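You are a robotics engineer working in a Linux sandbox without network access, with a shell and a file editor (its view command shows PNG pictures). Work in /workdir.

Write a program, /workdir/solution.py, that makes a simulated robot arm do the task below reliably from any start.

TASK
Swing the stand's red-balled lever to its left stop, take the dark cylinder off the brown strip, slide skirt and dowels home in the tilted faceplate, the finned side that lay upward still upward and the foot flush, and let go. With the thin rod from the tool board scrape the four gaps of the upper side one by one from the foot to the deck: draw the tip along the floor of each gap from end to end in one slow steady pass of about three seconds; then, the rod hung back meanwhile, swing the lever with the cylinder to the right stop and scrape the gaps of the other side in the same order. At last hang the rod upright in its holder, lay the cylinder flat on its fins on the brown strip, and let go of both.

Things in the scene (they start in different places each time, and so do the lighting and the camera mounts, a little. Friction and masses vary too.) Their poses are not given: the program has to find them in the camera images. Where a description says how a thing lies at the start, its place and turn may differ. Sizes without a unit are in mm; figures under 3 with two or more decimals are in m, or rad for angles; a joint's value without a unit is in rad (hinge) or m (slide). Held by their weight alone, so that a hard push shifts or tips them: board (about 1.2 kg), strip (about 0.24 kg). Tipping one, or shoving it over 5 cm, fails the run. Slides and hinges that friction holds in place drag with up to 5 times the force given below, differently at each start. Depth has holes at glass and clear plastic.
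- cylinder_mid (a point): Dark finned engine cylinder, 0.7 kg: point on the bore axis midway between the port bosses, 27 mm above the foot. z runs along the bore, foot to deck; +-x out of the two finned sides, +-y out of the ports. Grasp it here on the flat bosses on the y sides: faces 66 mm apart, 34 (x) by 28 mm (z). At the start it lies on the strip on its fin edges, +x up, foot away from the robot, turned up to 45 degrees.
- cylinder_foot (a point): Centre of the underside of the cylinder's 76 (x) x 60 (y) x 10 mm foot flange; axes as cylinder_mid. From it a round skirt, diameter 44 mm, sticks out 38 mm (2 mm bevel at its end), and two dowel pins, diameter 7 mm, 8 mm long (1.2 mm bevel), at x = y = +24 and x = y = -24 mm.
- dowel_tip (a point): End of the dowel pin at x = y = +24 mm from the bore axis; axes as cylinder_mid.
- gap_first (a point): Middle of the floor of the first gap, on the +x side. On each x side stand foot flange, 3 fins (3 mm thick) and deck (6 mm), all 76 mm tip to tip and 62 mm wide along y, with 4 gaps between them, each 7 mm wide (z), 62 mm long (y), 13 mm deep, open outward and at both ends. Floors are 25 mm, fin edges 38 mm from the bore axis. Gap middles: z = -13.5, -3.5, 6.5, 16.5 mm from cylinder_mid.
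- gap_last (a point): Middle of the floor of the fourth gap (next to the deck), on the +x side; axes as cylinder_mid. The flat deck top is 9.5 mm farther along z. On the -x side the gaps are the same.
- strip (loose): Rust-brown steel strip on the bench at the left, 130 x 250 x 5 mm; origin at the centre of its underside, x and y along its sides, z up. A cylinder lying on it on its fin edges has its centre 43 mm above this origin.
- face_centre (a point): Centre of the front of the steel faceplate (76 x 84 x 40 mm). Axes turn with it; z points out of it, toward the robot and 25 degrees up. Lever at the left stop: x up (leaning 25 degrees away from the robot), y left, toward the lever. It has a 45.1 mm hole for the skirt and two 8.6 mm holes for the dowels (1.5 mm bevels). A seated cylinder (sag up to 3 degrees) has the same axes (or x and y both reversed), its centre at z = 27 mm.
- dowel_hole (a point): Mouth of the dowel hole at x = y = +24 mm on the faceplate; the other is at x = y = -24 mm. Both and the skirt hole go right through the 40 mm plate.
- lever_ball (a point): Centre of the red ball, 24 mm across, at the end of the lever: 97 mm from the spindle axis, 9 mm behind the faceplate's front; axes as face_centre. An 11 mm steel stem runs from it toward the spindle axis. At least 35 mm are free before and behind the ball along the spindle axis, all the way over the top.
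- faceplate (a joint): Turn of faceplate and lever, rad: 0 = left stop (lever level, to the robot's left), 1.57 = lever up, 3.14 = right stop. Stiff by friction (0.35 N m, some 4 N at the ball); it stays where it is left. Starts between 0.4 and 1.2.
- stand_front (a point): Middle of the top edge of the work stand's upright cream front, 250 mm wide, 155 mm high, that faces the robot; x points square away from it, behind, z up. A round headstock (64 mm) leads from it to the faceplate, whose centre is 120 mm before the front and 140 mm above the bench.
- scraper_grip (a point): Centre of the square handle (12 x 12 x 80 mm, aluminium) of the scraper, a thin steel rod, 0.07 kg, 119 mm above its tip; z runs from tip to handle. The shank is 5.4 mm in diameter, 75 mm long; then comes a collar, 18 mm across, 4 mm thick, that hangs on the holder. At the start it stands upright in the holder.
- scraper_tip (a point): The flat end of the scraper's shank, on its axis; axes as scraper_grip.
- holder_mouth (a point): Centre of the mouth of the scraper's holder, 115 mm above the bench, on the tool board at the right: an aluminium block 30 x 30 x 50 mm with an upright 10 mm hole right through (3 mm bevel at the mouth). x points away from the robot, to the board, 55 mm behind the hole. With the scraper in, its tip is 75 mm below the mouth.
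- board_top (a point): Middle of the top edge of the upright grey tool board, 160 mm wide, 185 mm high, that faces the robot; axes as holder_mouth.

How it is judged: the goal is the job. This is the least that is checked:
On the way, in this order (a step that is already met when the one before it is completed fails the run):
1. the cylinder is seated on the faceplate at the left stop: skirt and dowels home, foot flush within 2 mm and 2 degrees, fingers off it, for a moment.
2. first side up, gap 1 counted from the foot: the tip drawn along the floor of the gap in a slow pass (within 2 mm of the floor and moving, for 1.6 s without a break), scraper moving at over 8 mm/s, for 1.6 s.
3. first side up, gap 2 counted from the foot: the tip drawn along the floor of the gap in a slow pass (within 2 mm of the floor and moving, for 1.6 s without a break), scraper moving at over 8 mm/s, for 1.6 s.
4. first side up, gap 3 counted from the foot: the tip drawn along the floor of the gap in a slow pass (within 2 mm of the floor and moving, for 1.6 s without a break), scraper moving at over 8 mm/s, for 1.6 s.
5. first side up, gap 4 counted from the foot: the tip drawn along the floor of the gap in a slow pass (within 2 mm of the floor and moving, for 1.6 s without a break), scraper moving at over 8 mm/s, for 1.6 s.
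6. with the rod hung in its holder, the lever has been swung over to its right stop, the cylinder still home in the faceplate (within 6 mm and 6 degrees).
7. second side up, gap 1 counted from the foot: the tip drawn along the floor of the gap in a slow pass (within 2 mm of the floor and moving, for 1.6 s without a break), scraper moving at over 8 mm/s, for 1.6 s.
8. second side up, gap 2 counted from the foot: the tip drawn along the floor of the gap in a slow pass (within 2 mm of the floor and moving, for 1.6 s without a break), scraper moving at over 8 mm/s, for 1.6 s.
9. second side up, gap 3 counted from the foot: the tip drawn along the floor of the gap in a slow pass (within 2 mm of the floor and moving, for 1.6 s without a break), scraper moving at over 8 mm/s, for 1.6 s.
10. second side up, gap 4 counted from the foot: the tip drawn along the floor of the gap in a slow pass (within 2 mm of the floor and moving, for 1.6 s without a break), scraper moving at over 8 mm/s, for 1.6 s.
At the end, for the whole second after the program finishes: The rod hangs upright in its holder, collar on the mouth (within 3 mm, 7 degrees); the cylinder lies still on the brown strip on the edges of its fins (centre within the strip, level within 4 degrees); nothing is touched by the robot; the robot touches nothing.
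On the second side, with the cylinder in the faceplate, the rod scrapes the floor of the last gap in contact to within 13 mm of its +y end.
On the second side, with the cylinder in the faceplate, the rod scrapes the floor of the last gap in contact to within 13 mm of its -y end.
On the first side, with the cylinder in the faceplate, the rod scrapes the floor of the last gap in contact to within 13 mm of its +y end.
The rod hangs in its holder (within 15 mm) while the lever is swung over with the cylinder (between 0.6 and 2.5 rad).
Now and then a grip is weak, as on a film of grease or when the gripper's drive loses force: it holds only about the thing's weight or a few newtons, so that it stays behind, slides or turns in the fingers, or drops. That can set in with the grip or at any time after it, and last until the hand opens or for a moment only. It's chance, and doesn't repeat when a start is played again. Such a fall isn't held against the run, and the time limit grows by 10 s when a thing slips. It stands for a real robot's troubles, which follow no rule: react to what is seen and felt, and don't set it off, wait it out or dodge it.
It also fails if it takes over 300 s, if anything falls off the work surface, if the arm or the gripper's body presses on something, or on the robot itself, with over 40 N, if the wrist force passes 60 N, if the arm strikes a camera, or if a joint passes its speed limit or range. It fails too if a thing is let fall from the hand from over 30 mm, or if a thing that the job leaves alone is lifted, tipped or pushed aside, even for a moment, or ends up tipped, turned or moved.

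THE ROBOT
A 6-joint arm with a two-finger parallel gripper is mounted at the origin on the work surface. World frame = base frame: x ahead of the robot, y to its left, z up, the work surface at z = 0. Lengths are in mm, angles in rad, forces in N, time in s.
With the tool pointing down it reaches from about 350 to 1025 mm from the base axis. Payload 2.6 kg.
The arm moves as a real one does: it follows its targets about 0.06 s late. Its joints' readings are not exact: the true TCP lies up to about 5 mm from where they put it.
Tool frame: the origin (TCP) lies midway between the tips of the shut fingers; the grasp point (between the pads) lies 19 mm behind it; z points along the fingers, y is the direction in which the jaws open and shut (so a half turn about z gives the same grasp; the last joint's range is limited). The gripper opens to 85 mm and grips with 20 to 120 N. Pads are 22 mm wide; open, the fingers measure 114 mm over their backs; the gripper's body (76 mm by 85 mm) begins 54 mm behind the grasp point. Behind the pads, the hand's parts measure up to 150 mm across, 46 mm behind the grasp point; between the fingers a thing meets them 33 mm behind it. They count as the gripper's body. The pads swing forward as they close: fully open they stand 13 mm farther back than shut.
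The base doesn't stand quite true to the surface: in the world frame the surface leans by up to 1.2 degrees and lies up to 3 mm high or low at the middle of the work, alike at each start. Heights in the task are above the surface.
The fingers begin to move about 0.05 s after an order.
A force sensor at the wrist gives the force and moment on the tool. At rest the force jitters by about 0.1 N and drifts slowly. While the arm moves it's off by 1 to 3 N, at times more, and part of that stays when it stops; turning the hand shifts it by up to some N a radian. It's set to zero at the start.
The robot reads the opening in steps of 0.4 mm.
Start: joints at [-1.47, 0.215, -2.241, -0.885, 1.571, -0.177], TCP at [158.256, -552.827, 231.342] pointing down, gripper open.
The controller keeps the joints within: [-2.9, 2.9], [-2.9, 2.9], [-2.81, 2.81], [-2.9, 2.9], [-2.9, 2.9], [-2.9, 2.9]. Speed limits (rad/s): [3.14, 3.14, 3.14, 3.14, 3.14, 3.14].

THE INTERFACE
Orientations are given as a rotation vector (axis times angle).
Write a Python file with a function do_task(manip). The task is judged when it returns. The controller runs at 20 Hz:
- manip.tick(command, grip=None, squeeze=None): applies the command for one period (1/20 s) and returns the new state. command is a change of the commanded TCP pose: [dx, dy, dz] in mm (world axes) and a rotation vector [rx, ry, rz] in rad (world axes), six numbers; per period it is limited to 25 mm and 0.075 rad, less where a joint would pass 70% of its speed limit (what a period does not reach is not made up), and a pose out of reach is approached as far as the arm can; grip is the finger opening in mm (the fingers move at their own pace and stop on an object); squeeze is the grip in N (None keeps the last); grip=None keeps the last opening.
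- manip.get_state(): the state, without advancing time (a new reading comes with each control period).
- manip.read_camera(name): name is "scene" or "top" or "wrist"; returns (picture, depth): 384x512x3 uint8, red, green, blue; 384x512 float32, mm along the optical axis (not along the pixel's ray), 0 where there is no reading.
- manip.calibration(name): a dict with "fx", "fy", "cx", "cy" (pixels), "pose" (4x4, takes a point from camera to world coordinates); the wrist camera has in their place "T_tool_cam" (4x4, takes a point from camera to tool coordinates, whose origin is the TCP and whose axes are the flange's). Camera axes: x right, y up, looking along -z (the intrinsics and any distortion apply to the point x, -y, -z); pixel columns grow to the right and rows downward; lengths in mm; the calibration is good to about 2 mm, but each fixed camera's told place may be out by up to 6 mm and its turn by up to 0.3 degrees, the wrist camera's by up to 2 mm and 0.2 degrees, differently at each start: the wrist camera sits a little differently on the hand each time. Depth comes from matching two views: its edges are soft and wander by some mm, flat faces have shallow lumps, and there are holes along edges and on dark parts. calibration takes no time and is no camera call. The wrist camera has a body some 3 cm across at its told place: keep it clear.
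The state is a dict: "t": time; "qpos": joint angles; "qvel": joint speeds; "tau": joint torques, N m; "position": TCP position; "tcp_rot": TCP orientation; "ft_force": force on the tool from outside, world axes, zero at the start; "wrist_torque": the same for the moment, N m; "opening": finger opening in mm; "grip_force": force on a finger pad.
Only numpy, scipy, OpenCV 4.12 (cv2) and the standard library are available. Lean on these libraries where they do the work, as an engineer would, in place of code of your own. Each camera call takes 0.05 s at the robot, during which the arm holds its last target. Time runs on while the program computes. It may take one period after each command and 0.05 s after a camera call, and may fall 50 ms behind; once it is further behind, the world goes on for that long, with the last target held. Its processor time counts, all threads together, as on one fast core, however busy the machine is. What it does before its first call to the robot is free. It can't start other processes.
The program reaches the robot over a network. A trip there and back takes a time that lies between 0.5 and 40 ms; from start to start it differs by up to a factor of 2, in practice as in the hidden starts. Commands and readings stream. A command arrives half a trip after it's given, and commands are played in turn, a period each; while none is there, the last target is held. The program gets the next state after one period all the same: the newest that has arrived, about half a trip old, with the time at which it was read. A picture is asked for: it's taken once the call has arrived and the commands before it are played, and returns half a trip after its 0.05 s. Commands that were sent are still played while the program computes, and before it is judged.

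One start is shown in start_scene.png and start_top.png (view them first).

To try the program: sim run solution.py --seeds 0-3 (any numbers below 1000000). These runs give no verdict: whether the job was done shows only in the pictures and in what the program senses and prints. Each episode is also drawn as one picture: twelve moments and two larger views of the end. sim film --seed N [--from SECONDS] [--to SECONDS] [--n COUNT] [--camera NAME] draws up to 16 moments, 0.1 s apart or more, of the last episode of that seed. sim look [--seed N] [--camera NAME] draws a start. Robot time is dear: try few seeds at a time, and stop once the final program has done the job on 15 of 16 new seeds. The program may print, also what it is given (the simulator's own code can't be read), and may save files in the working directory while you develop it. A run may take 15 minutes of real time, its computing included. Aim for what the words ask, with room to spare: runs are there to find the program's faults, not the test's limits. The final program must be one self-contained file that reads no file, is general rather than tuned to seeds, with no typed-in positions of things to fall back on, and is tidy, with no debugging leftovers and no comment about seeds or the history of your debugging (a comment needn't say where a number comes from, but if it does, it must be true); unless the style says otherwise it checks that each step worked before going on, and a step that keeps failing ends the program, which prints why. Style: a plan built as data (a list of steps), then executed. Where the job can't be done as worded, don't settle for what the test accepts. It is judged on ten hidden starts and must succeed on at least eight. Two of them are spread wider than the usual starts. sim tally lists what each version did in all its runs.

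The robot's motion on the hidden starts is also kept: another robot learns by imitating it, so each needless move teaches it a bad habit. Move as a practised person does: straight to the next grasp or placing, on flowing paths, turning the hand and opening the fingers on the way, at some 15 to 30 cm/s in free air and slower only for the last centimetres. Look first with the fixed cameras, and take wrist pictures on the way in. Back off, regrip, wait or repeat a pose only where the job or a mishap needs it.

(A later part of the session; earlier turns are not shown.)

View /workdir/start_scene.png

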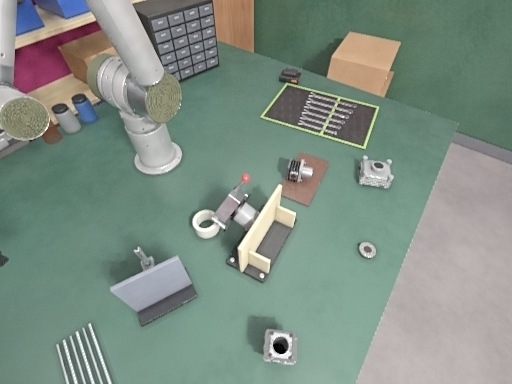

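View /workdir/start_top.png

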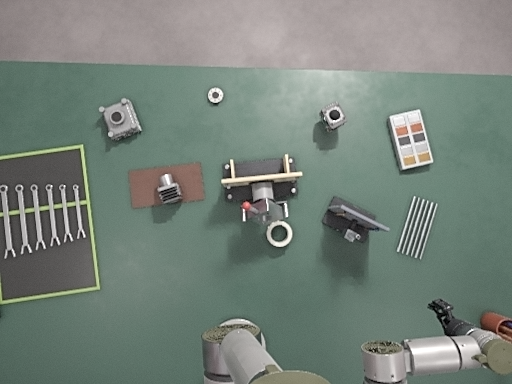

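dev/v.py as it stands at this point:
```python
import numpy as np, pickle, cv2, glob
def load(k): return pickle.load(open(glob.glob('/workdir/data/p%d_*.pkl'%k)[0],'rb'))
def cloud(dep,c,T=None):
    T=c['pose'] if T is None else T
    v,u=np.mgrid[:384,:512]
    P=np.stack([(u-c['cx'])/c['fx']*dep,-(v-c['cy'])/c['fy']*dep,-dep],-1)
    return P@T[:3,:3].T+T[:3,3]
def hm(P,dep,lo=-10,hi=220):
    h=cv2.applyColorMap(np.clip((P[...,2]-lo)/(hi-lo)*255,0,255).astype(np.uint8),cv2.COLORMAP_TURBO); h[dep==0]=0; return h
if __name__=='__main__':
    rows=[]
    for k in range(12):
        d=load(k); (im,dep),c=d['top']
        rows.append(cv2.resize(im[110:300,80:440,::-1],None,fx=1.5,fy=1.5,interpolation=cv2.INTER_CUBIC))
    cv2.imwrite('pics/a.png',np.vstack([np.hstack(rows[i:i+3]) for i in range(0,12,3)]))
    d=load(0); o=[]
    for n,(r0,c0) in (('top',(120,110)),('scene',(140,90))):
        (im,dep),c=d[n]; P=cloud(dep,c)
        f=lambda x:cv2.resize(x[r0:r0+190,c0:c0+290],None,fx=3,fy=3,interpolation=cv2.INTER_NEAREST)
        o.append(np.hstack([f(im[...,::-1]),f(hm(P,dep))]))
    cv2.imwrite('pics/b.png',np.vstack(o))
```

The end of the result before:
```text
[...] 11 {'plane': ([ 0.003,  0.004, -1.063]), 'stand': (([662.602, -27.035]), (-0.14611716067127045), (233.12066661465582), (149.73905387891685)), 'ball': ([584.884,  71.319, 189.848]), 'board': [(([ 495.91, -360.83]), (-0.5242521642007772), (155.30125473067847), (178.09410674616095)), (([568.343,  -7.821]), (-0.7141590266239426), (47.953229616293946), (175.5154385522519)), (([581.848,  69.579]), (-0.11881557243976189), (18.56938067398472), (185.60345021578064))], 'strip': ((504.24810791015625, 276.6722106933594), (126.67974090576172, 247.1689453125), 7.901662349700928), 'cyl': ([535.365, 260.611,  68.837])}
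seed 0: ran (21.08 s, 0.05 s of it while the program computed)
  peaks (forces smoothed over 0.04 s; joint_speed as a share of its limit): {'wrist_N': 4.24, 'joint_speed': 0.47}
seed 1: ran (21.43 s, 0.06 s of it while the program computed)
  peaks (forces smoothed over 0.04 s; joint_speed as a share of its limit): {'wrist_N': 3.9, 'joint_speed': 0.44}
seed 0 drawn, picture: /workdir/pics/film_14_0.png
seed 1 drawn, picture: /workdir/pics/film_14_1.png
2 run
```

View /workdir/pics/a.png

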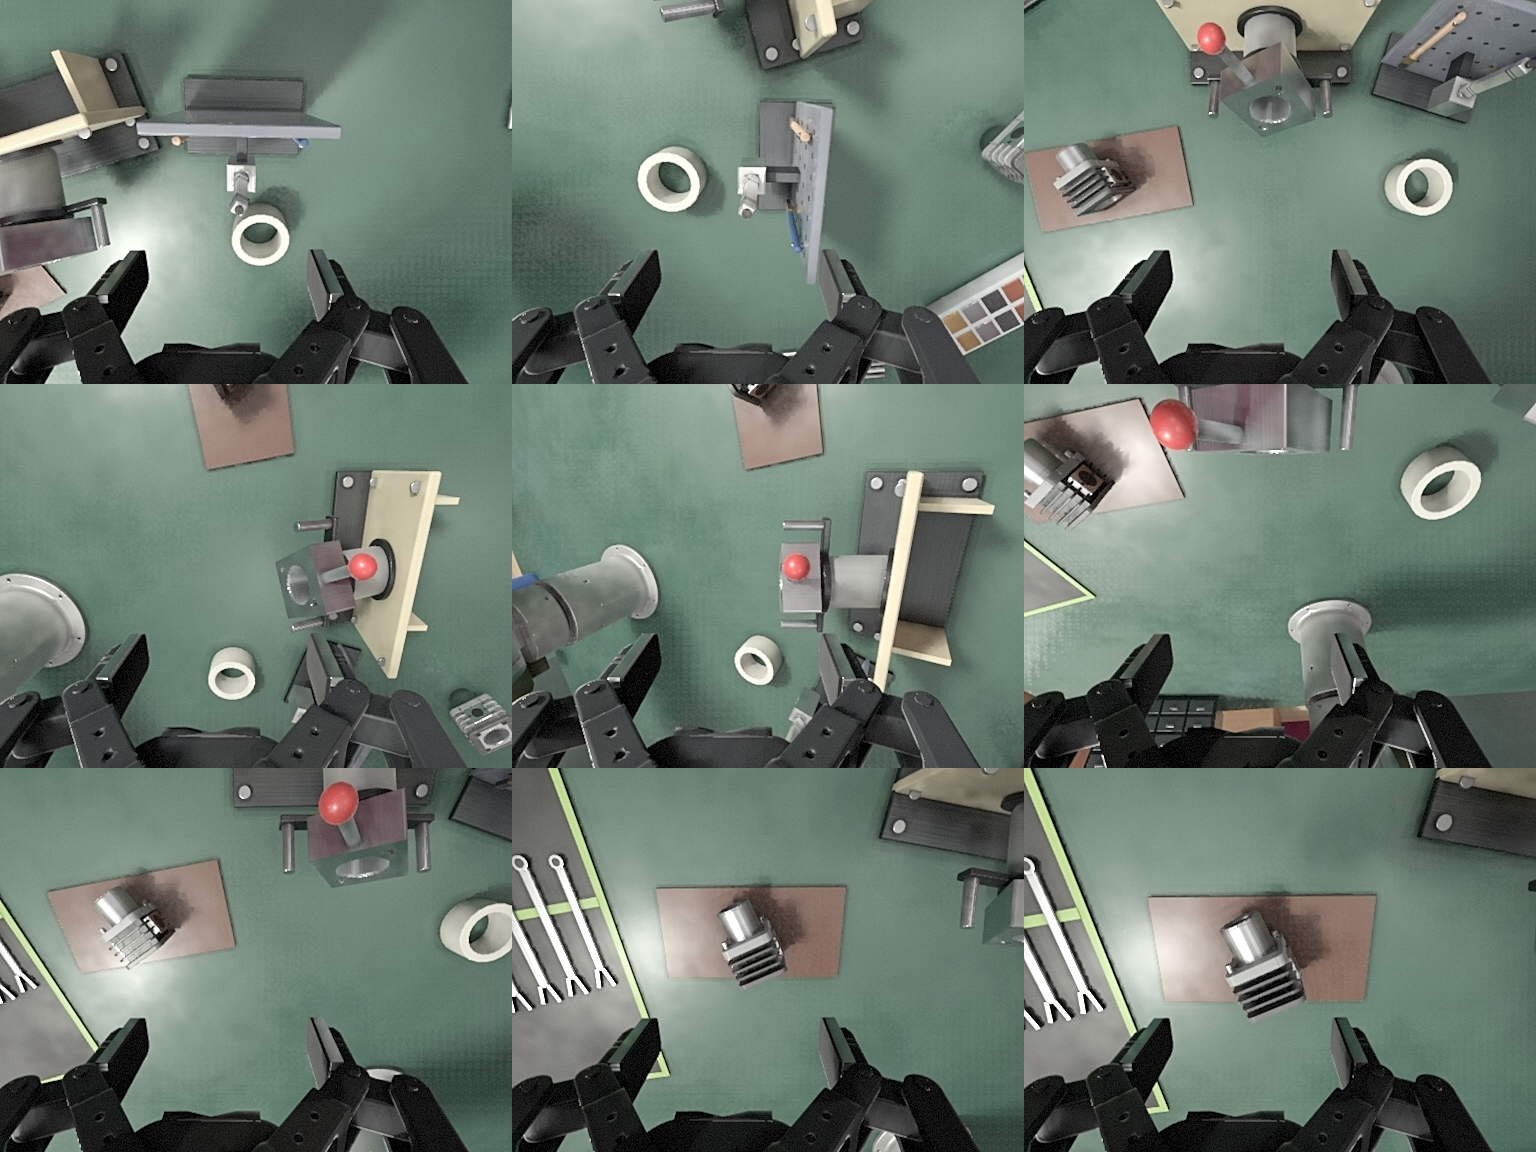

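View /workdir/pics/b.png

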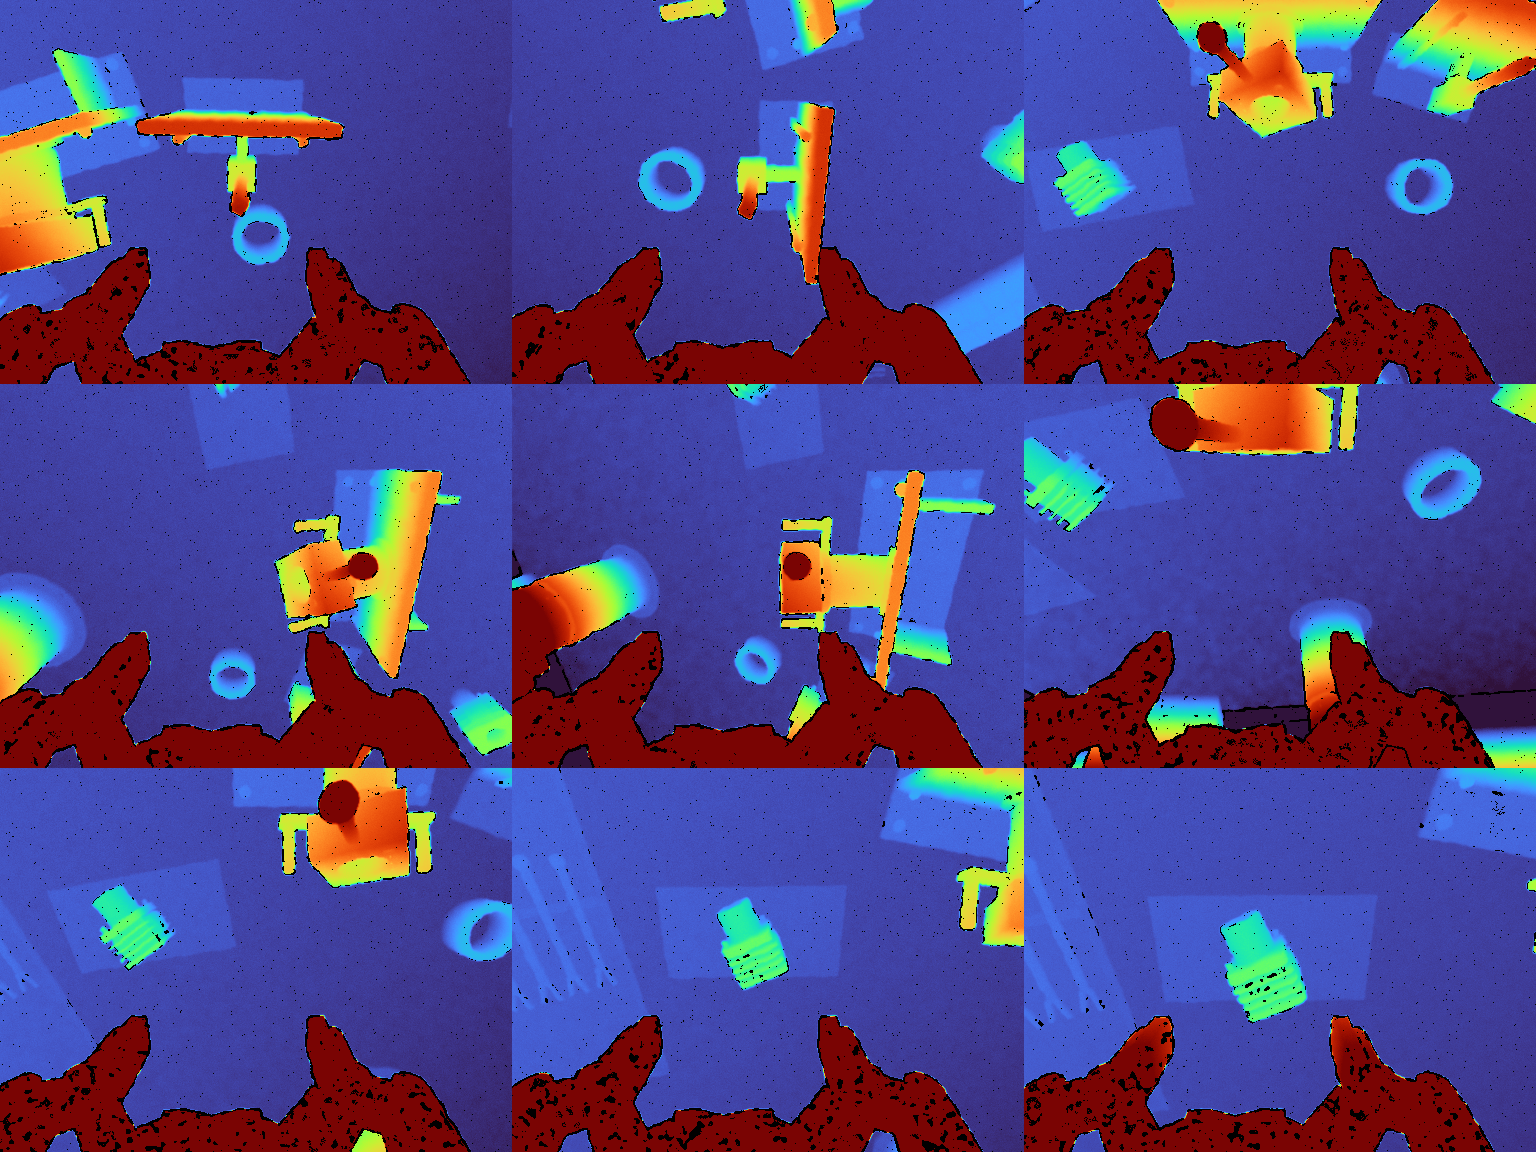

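```bash
cd /workdir/dev; cat > v3.py <<'E'
from v import *
from scipy.spatial.transform import Rotation as Rot
np.set_printoptions(precision=2,suppress=True,linewidth=200)
for e in (0,1):
  d=pickle.load(open('/workdir/data/e%d.pkl'%e,'rb'))
  for (im,dep),s in d['shots']:
    q,r,st=min(d['log'],key=lambda l:abs(l[2]['t']-s['t']))
    T=np.eye(4);T[:3,:3]=Rot.from_rotvec(s['tcp_rot']).as_matrix();T[:3,3]=s['position']
    P=cloud(dep,d['cal'],T@d['cal']['T_tool_cam']); Q=P[(dep>0)&(dep<700)&(abs(P[...,2])<25)][::5]
    for tol in (25,6,3,2,2):
        A=np.c_[Q[:,:2]-[500,0],np.ones(len(Q))]; k=np.linalg.lstsq(A,Q[:,2],rcond=None)[0]; res=A@k-Q[:,2];Q=Q[abs(res)<tol]
    print(s['position']-q, np.degrees((Rot.from_rotvec(s['tcp_rot'])*Rot.from_rotvec(r).inv()).as_rotvec()), s['ft_force'],s['wrist_torque'],s['qpos'],k*[1000,1000,1],res.std().round(2))
for q,r,st in d['log'][30:110]: print(round(st['t'],3),q,st['position']-q,st['ft_force'])
d=pickle.load(open('/workdir/data/e0.pkl','rb'));o=[]
for i,(u,v) in ((0,(240,185)),(1,(240,185)),(2,(245,85)),(3,(320,190)),(6,(330,85)),(8,(240,195))):
    im=d['shots'][i][0][0]; o.append(cv2.resize(im[v-70:v+70,u-70:u+70,::-1],None,fx=4,fy=4,interpolation=cv2.INTER_CUBIC))
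cv2.imwrite('../pics/a.png',np.vstack([np.hstack(o[:3]),np.hstack(o[3:])]))
E
python3 v3.py
```

View /workdir/pics/a.png

View /workdir/pics/film_14_0.png

```text
[ 0.12 -0.97  1.16] [-0.15 -0.24 -0.08] [-1.3  -0.42 -0.03] [-0.    0.06  0.  ] [-0.58 -0.04 -2.4  -0.79  1.57 -0.14] [12.15  8.46  7.31] 0.79
[ 0.2  -1.55  0.87] [ 0.22 -0.1   0.11] [-1.59 -2.5  -0.35] [-0.08  0.05  0.03] [-0.58 -0.04 -2.4  -0.79  1.58 -1.71] [9.07 6.7  6.88] 0.79
[14.17  0.03 29.37] [ 0.41  1.1  -0.06] [-1.77 -0.71 -0.44] [ 0.02  0.29 -0.  ] [-0.03 -0.53 -2.81 -0.99  1.54  0.13] [ 9.52 10.15  5.33] 0.82
[12.24  0.41 28.28] [-1.29  0.03 -0.01] [-1.22 -2.97 -0.26] [-0.07  0.04  0.03] [ 0.02 -0.32 -2.45 -0.55  1.55 -1.39] [7.22 7.96 5.79] 0.83
[14.55  0.5  28.36] [-1.12  0.36  0.71] [-1.75 -3.04  0.06] [-0.11 -0.3   0.08] [-0.05  0.12 -1.82  0.08  1.6  -1.46] [8.05 7.87 5.91] 0.85
[14.01 -1.53 29.14] [ 0.42  1.55 -0.07] [-1.91 -0.58  0.67] [-0.06 -0.3   0.02] [-0.1  -0.07 -2.09  0.01  1.61  0.07] [10.91  9.47  6.48] 0.82
[13.12 -2.07 28.6 ] [ 0.42  1.28 -0.22] [-1.99 -0.99 -0.66] [-0.04  0.05  0.02] [ 0.19 -0.18 -2.45 -0.68  1.58  0.36] [ 8.36 11.3   4.99] 0.83
[13.53  0.37 30.29] [0.05 1.35 0.06] [-1.52 -0.88  0.22] [-0.03  0.04  0.02] [ 0.44  0.14 -2.26 -0.81  1.58  0.44] [ 6.59 16.21  3.98] 1.05
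[14.6   1.23 30.1 ] [0.24 1.07 0.08] [-1.89 -0.49  0.4 ] [-0.    0.07  0.01] [ 0.44  0.31 -2.33 -1.05  1.58  0.44] [ 5.4  14.65  3.56] 0.93
[-0.01 -0.91  1.  ] [-0.2  -0.16 -0.1 ] [-0.21  0.77 -0.06] [0.02 0.01 0.02] [-0.72  0.23 -2.09 -0.75  1.57  0.05] [11.6   6.18  6.3 ] 0.8
[ 0.52 -1.77  1.  ] [ 0.13 -0.16  0.1 ] [-0.44  1.97  0.15] [0.02 0.01 0.03] [-0.73  0.23 -2.09 -0.75  1.58 -1.52] [10.83  5.46  6.1 ] 0.79
[ 5.17 -4.99 14.46] [ 0.29  0.3  -0.  ] [0.32 1.56 0.52] [-0.03  0.23  0.03] [-0.63 -0.52 -2.81 -0.94  1.78 -0.75] [10.26  6.53  5.22] 0.8
[ 3.69 -4.72 13.49] [-0.3   0.05  0.  ] [-1.06  2.08 -0.28] [ 0.03 -0.    0.01] [-0.35 -0.33 -2.5  -0.6   1.56 -2.06] [10.32  6.17  5.47] 0.81
[ 6.08 -4.53 13.85] [-0.28  0.38  0.27] [-1.06  2.26  0.4 ] [ 0.1  -0.35  0.01] [-0.18  0.12 -1.86  0.01  1.43 -1.86] [10.39  6.79  6.  ] 0.84
[ 5.99 -6.19 14.58] [ 0.26  0.71 -0.18] [ 0.66  1.59 -0.77] [ 0.07 -0.36  0.02] [-0.29 -0.03 -2.12 -0.11  1.4  -0.4 ] [10.66  7.27  5.88] 0.81
[ 4.24 -5.84 14.07] [ 0.3   0.37 -0.06] [-0.03  1.66  0.35] [ 0.02 -0.01  0.02] [-0.17 -0.33 -2.6  -0.69  1.57 -0.31] [9.49 8.17 5.14] 0.78
[ 5.31 -4.35 15.6 ] [0.37 0.41 0.02] [0.73 1.05 0.19] [ 0.01 -0.01  0.02] [ 0.44  0.38 -2.04 -0.84  1.58  0.44] [ 5.63 14.37  3.37] 1.04
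[ 5.42 -4.4  14.1 ] [0.39 0.36 0.01] [ 0.2   1.47 -0.39] [0.   0.   0.03] [ 0.44  0.52 -2.08 -1.03  1.58  0.44] [ 4.83 13.42  3.2 ] 0.99
1.675 [ 426.28 -388.04  255.65] [-18.14 -10.8    2.99] [-0.71  0.96  0.09]
1.725 [ 436.63 -381.72  256.63] [-17.66 -10.34   2.96] [-0.41  0.44 -0.11]
1.775 [ 446.61 -375.63  257.58] [-17.09  -9.94   3.01] [-0.35  0.95 -0.11]
1.825 [ 456.19 -369.78  258.49] [-16.43  -9.51   3.06] [0.59 1.17 1.02]
1.875 [ 465.32 -364.21  259.35] [-15.72  -9.02   3.09] [0.68 1.21 1.09]
1.925 [ 473.97 -358.93  260.17] [-14.91  -8.48   3.14] [1.11 0.64 0.46]
1.975 [ 482.09 -353.98  260.94] [-14.05  -7.91   3.19] [0.44 1.03 0.27]
2.025 [ 489.64 -349.37  261.66] [-13.1   -7.29   3.24] [ 0.43  0.65 -0.3 ]
2.075 [ 496.57 -345.14  262.32] [-12.08  -6.63   3.3 ] [ 1.09  0.76 -0.16]
2.125 [ 502.84 -341.31  262.91] [-10.98  -5.92   3.29] [0.05 1.55 0.23]
2.175 [ 508.42 -337.91  263.44] [-9.67 -5.39  3.06] [ 1.48  1.75 -0.11]
2.225 [ 513.25 -334.96  263.9 ] [-8.39 -4.96  2.58] [1.87 1.38 0.05]
2.275 [ 517.3  -332.48  264.29] [-7.03 -4.39  2.11] [1.3  1.   0.53]
2.325 [ 520.53 -330.52  264.59] [-5.63 -3.75  1.71] [0.73 0.82 0.17]
2.375 [ 522.88 -329.08  264.82] [-4.18 -3.06  1.43] [0.78 1.17 0.3 ]
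2.425 [ 524.33 -328.2   264.95] [-2.66 -2.27  1.27] [0.71 0.7  0.03]
2.475 [ 524.82 -327.9   265.  ] [-1.08 -1.42  1.22] [ 0.76  0.71 -0.24]
2.525 [ 524.82 -327.9   265.  ] [ 0.05 -0.83  1.2 ] [0.57 1.1  0.06]
2.575 [ 524.82 -327.9   265.  ] [ 0.29 -0.75  1.14] [ 0.39  0.9  -0.08]
2.625 [ 524.82 -327.9   265.  ] [ 0.13 -0.89  1.06] [-0.08  0.68 -0.22]
2.675 [ 524.82 -327.9   265.  ] [ 0.12 -0.86  1.05] [ 0.36  0.69 -0.16]
2.725 [ 524.82 -327.9   265.  ] [ 0.07 -0.87  1.06] [ 0.12  0.6  -0.3 ]
2.775 [ 524.82 -327.9   265.  ] [ 0.01 -0.98  1.04] [ 0.01  0.58 -0.09]
2.825 [ 524.82 -327.9   265.  ] [-0.   -0.88  0.99] [ 0.22  0.86 -0.23]
2.875 [ 524.82 -327.9   265.  ] [ 0.02 -0.88  1.01] [ 0.16  0.95 -0.21]
3.008 [ 524.82 -327.9   265.  ] [-0.   -0.88  0.98] [-0.04  0.9  -0.14]
3.058 [ 524.82 -327.9   265.  ] [ 0.09 -1.02  1.12] [ 0.21  0.61 -0.14]
3.108 [ 524.82 -327.9   265.  ] [ 0.23 -1.14  1.35] [ 0.1   0.71 -0.17]
3.158 [ 524.82 -327.9   265.  ] [ 0.28 -1.14  1.41] [ 0.44  0.62 -0.08]
3.208 [ 524.82 -327.9   265.  ] [ 0.23 -1.13  1.31] [ 0.67  0.6  -0.66]
3.258 [ 524.82 -327.9   265.  ] [ 0.24 -1.13  1.32] [ 0.67  0.81 -0.26]
3.308 [ 524.82 -327.9   265.  ] [ 0.27 -1.14  1.39] [ 0.13  1.   -0.14]
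3.358 [ 524.82 -327.9   265.  ] [ 0.26 -1.14  1.37] [-0.32  0.89 -0.13]
3.408 [ 524.82 -327.9   265.  ] [ 0.23 -1.13  1.32] [0.59 0.55 0.23]
3.458 [ 524.82 -327.9   265.  ] [ 0.25 -1.14  1.35] [0.29 0.58 0.43]
3.508 [ 524.82 -327.9   265.  ] [ 0.26 -1.15  1.38] [ 0.1   1.07 -0.12]
3.558 [ 524.82 -327.9   265.  ] [ 0.24 -1.13  1.34] [ 0.39  0.82 -0.42]
3.608 [ 524.82 -327.9   265.  ] [ 0.25 -1.13  1.35] [ 0.54  1.02 -0.65]
3.658 [ 524.82 -327.9   265.  ] [ 0.26 -1.14  1.37] [ 0.22  0.8  -0.54]
3.708 [ 524.82 -327.9   265.  ] [ 0.25 -1.13  1.36] [ 0.51  1.08 -0.48]
3.758 [ 524.82 -327.9   265.  ] [ 0.24 -1.13  1.34] [ 0.66  1.27 -0.71]
3.808 [ 524.82 -327.9   265.  ] [ 0.24 -1.14  1.36] [ 0.25  1.11 -0.22]
3.858 [ 524.82 -327.9   265.  ] [ 0.25 -1.14  1.36] [ 0.24  1.14 -0.17]
3.908 [ 524.82 -327.9   265.  ] [ 0.24 -1.14  1.34] [-0.23  1.13  0.09]
3.958 [ 524.82 -327.9   265.  ] [ 0.24 -1.14  1.35] [-0.09  1.24 -0.67]
4.008 [ 524.82 -327.9   265.  ] [ 0.25 -1.14  1.37] [ 0.01  1.62 -0.59]
4.058 [ 524.82 -327.9   265.  ] [ 0.25 -1.13  1.35] [ 0.76  1.58 -0.1 ]
4.108 [ 524.82 -327.9   265.  ] [ 0.24 -1.14  1.34] [ 0.98  1.52 -0.28]
4.158 [ 524.82 -327.9   265.  ] [ 0.25 -1.14  1.36] [0.54 1.4  0.28]
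4.208 [ 524.82 -327.9   265.  ] [ 0.18 -1.09  1.29] [ 0.73  0.95 -0.23]
4.258 [ 524.82 -327.9   265.  ] [ 0.08 -0.99  1.12] [0.47 0.84 0.08]
4.308 [ 524.82 -327.9   265.  ] [ 0.04 -0.97  1.06] [ 0.99  1.33 -0.32]
4.358 [ 524.82 -327.9   265.  ] [ 0.03 -0.95  1.09] [0.76 1.51 0.38]
4.408 [ 524.82 -327.9   265.  ] [ 0.01 -0.91  1.04] [0.12 1.65 0.73]
4.458 [ 524.82 -327.9   265.  ] [-0.07 -0.86  0.93] [0.25 1.41 0.23]
4.508 [ 524.82 -327.9   265.  ] [-0.1  -0.84  0.9 ] [0.41 1.71 0.07]
4.558 [ 524.82 -327.9   265.  ] [-0.12 -0.79  0.86] [0.64 1.8  0.35]
4.608 [ 524.82 -327.9   265.  ] [-0.12 -0.81  0.84] [0.51 1.61 0.39]
4.658 [ 524.82 -327.9   265.  ] [-0.03 -0.91  1.01] [ 0.63  1.37 -0.17]
4.708 [ 524.82 -327.9   265.  ] [ 0.03 -0.94  1.1 ] [ 0.76  1.07 -0.29]
4.758 [ 524.82 -327.9   265.  ] [ 0.01 -0.92  1.05] [0.48 1.51 0.2 ]
4.808 [ 524.82 -327.9   265.  ] [-0.03 -0.92  1.  ] [0.24 1.95 0.28]
4.858 [ 524.82 -327.9   265.  ] [-0.01 -0.89  1.03] [0.41 2.03 0.2 ]
4.908 [ 524.82 -327.9   265.  ] [-0.01 -0.89  1.04] [-0.15  1.75 -0.14]
4.958 [ 524.82 -327.9   265.  ] [-0.02 -0.91  1.03] [-0.46  1.31 -0.17]
5.008 [ 524.82 -327.9   265.  ] [-0.02 -0.89  1.03] [-0.26  1.94  0.19]
5.058 [ 524.82 -327.9   265.  ] [-0.02 -0.89  1.03] [-0.51  2.14  0.17]
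5.108 [ 524.82 -327.9   265.  ] [-0.03 -0.9   1.03] [0.12 2.11 0.28]
5.158 [ 524.82 -327.9   265.  ] [-0.03 -0.89  1.03] [-0.08  1.73  0.32]
5.208 [ 524.82 -327.9   265.  ] [-0.03 -0.89  1.03] [0.18 2.21 0.07]
5.258 [ 524.82 -327.9   265.  ] [-0.03 -0.9   1.03] [-0.19  2.59 -0.47]
5.308 [ 524.82 -327.9   265.  ] [-0.03 -0.89  1.04] [-0.36  2.21  0.1 ]
5.358 [ 524.82 -327.9   265.  ] [-0.03 -0.88  1.03] [-0.18  1.76  0.08]
5.408 [ 524.82 -327.9   265.  ] [-0.03 -0.89  1.03] [-0.37  1.73 -0.08]
5.458 [ 524.82 -327.9   265.  ] [-0.03 -0.89  1.03] [-0.24  1.89  0.09]
5.508 [ 524.82 -327.9   265.  ] [ 0.11 -0.73  1.03] [-0.22  1.95  0.14]
5.558 [ 524.82 -327.9   265.  ] [ 0.3  -0.52  1.04] [0.29 2.05 0.13]
5.608 [ 524.82 -327.9   265.  ] [ 0.39 -0.4   1.03] [-0.42  2.19  0.05]
5.658 [ 524.82 -327.9   265.  ] [ 0.47 -0.33  1.03] [-0.56  2.08  0.15]
5.708 [ 524.82 -327.9   265.  ] [ 0.55 -0.24  1.05] [-0.39  2.16 -0.06]
```

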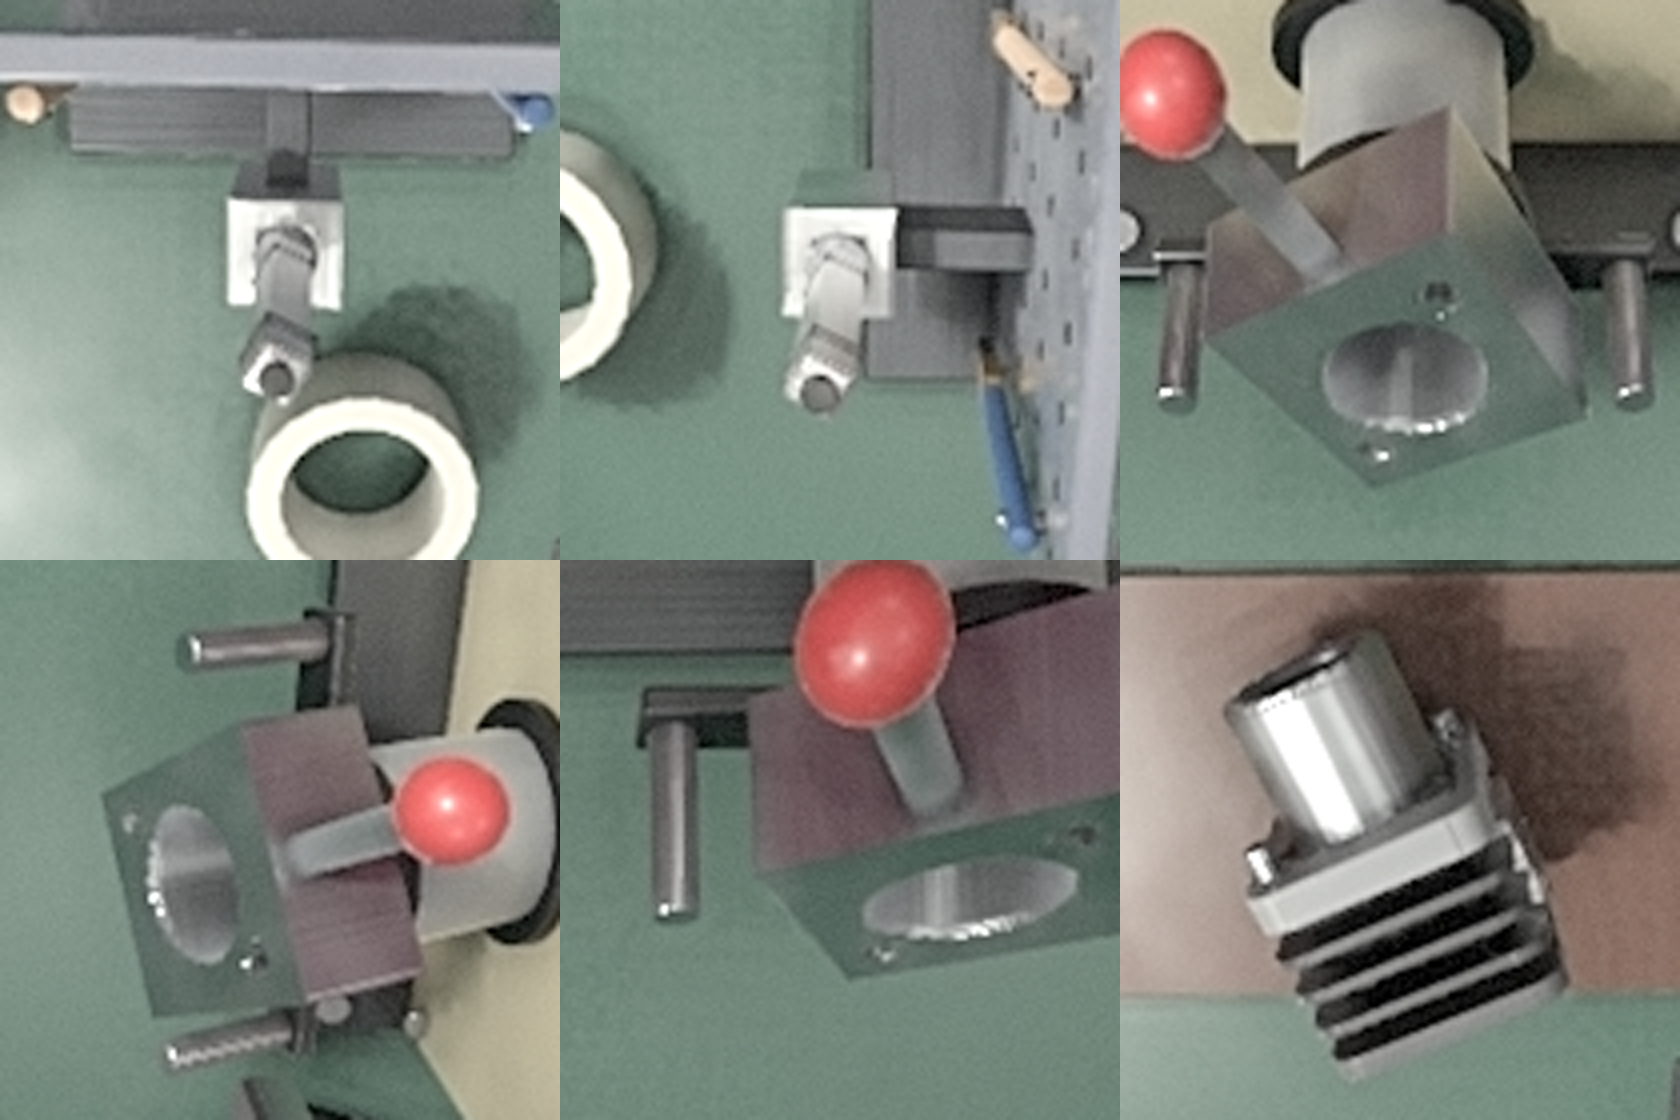

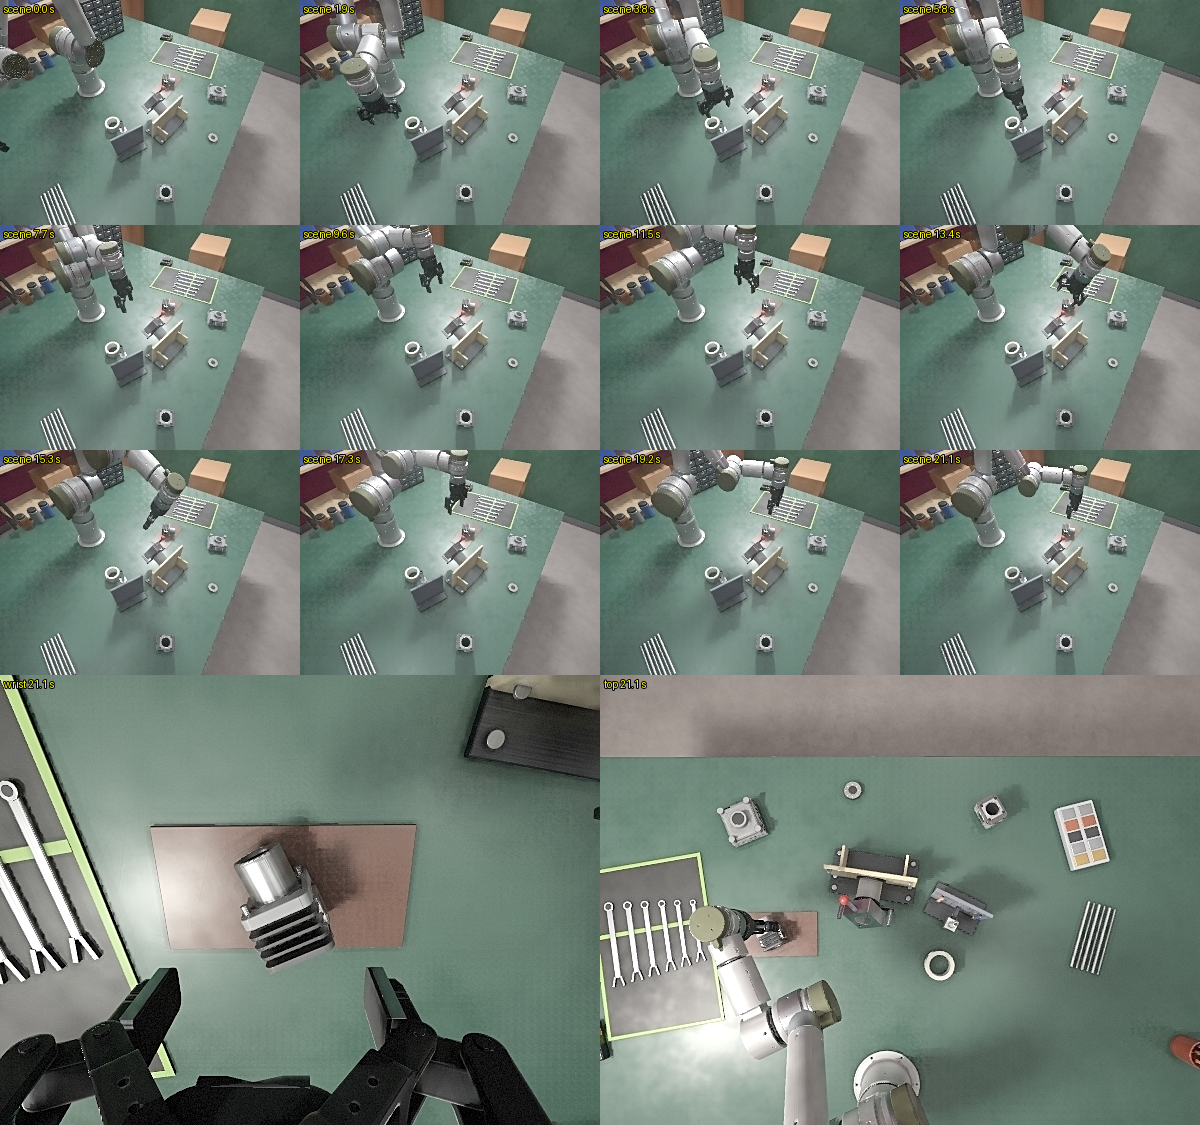

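```bash
cd /workdir/dev; cat > fit0.py <<'E'
from v import *
import time
from scipy.spatial.transform import Rotation as Rot
from scipy.optimize import least_squares
np.set_printoptions(precision=2,suppress=True,linewidth=200)
def pose(p=(0,0,0),r=(0,0,0)):
    T=np.eye(4);T[:3,:3]=Rot.from_rotvec(r).as_matrix();T[:3,3]=p;return T
def local(T,P): return (P-T[:3,3])@T[:3,:3]
def box(P,c,h):
    q=abs(P-c)-h; return np.linalg.norm(np.maximum(q,0),axis=1)+np.minimum(q.max(1),0)
def rod(P,c,r,h,ax=2):
    P=P-c; a=np.hypot(P[:,ax-1],P[:,ax-2])-r; b=abs(P[:,ax])-h
    return np.hypot(np.maximum(a,0),np.maximum(b,0))+np.minimum(np.maximum(a,b),0)
FS=pose((-120,0,140),(0,-np.radians(65),0))
FS=pose((-120,0,140),(0,np.radians(-65),0))
def parts(P,th):
    Q=local(pose(r=(0,0,-th)),P); S=P@FS[:3,:3].T+FS[:3,3]
    return np.array([np.maximum(box(Q,(0,0,-20),(38,42,20)),-rod(Q,(0,0,0),22.55,99)),np.linalg.norm(Q-(0,97,-9),axis=1)-12,rod(P,(0,0,-95),32,50),box(S,(6,0,85),(6,125,70))])
def smooth(dep):
    k=np.ones((5,5),np.uint8); d=np.where(dep>0,dep,np.nan); 
    hi=cv2.dilate(dep,k); lo=cv2.erode(np.where(dep>0,dep,1e4).astype(np.float32),k)
    return (dep>0)&(hi-lo<0.05*dep)
for e in (0,1):
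  d=pickle.load(open('/workdir/data/e%d.pkl'%e,'rb')); o=d['o']; out=[]
  for i in (2,3,4,5,6):
    (im,dep),s=d['shots'][i]; c=d['cal']
    C=pose(s['position'],s['tcp_rot'])@c['T_tool_cam']; P=cloud(dep,c,C)[smooth(dep)]
    sc,yaw=o['stand'][:2]; k=o['plane']
    F0=pose(np.r_[sc,k@np.r_[sc,1]],(0,0,yaw))@pose((-6,0,0))@FS
    b=local(F0,o['ball']); th=np.arctan2(b[0],b[1]); x=np.r_[np.zeros(6),th]
    P=P[np.linalg.norm(P-F0[:3,3],axis=1)<220];P=P[P[:,2]>40]
    t=time.process_time()
    for gate in (14,4):
        Q=P[abs(parts(local(F0@pose(x[:3],x[3:6]),P),x[6]).min(0))<gate]; Q=Q[::max(1,len(Q)//1500)]
        x=least_squares(lambda x:parts(local(F0@pose(x[:3],x[3:6]),Q),x[6]).min(0),x,loss='soft_l1',f_scale=.7,x_scale=[1,1,1,.01,.01,.01,.01],max_nfev=10).x
    F=F0@pose(x[:3],x[3:6]); D=parts(local(F,Q),x[6]); a=D.argmin(0)
    print(e,i,x[:3],np.degrees(x[3:]),[(int((a==j).sum()),round(float(np.median(D[j][a==j])),2),round(float(np.std(D[j][a==j])),2)) for j in range(4) if (a==j).any()],round(time.process_time()-t,3))
    r=parts(local(F,cloud(dep,c,C).reshape(-1,3)),x[6]).min(0).reshape(384,512)
    h=cv2.applyColorMap(np.clip(128+r*40,0,255).astype(np.uint8),cv2.COLORMAP_JET); h[abs(r)>4]=im[...,::-1][abs(r)>4]//2
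    g=cv2.resize(im[...,::-1],None,fx=3,fy=3,interpolation=cv2.INTER_CUBIC)
    G=F@pose(r=(0,0,-x[6])); a=np.linspace(0,6.28,60)
    pts=np.r_[[(u,v,w) for u in(-38,38) for v in np.linspace(-42,42,20) for w in (0,-40)],[(v,u,w) for u in(-42,42) for v in np.linspace(-38,38,20) for w in (0,-40)],np.c_[24*np.cos(a),24*np.sin(a),0*a],[(0,97,-9),(24,24,0),(-24,-24,0)]]
    q=local(C,pts@G[:3,:3].T+G[:3,3]); uv=np.c_[c['cx']+c['fx']*q[:,0]/-q[:,2],c['cy']+c['fy']*q[:,1]/q[:,2]]
    for u in uv: cv2.circle(g,tuple(int(round(z*3+1)) for z in u),1,(0,255,255),-1)
    u,v=np.clip(uv.mean(0)*3,(256,192),(1280,960)).astype(int)
    out.append(np.vstack([h,g[v-192:v+192,u-256:u+256]]))
  cv2.imwrite('../pics/%s.png'%'ab'[e],np.hstack([out[0],out[1],out[2],out[4]]))
E
OMP_NUM_THREADS=1 python3 fit0.py
```

View /workdir/pics/a.png

```text
0 2 [-6.38 -4.3  -0.55] [ 0.73 -0.41 -0.33 60.11] [(630, -0.03, 0.71), (63, 0.03, 0.84), (209, -0.05, 1.06), (755, -0.01, 0.85)] 0.095
0 3 [-5.11 -5.52 -2.  ] [ 0.64 -0.22 -0.33 59.96] [(417, 0.02, 0.73), (41, -0.18, 0.55), (95, -0.04, 1.2), (974, -0.04, 0.82)] 0.103
0 4 [-4.24 -6.27 -0.53] [ 0.93  0.22 -0.2  60.28] [(368, 0.0, 0.73), (84, -0.32, 0.78), (630, 0.09, 0.91), (472, 0.03, 0.91)] 0.118
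0 5 [-4.58 -4.56 -1.34] [  0.41  -0.46 -45.15  15.57] [(1368, 0.02, 0.64), (282, -0.03, 0.67), (1, 2.58, 0.0)] 0.122
0 6 [-6.33 -4.31 -0.75] [ -0.13  -1.33 168.34 229.  ] [(1302, 0.03, 0.71), (234, -0.05, 0.66), (256, -0.13, 0.79)] 0.114
1 2 [  8.11 -11.97  -0.31] [ 0.09 -0.6  -0.34 37.12] [(784, 0.04, 0.68), (60, 0.11, 0.84), (169, -0.15, 0.81), (528, -0.01, 0.74)] 0.1
1 3 [  8.19 -14.55   0.12] [-0.06 -0.64 -0.41 37.4 ] [(411, -0.0, 0.66), (45, 0.01, 0.51), (180, -0.08, 0.96), (1019, 0.02, 0.76)] 0.106
1 4 [  9.07 -14.     3.14] [-0.18 -0.12 -0.35 37.28] [(518, -0.04, 0.64), (69, 0.01, 0.98), (567, 0.09, 0.78), (490, -0.01, 0.89)] 0.105
1 5 [  9.27 -11.85  -0.8 ] [ 0.06 -0.34 27.33 65.02] [(1435, 0.01, 0.71), (295, 0.01, 0.77)] 0.142
1 6 [  8.1  -11.44  -0.57] [  0.17  -0.75 -41.82  -4.11] [(1387, 0.01, 0.64), (129, 0.07, 0.78), (31, -0.7, 0.9)] 0.125
```

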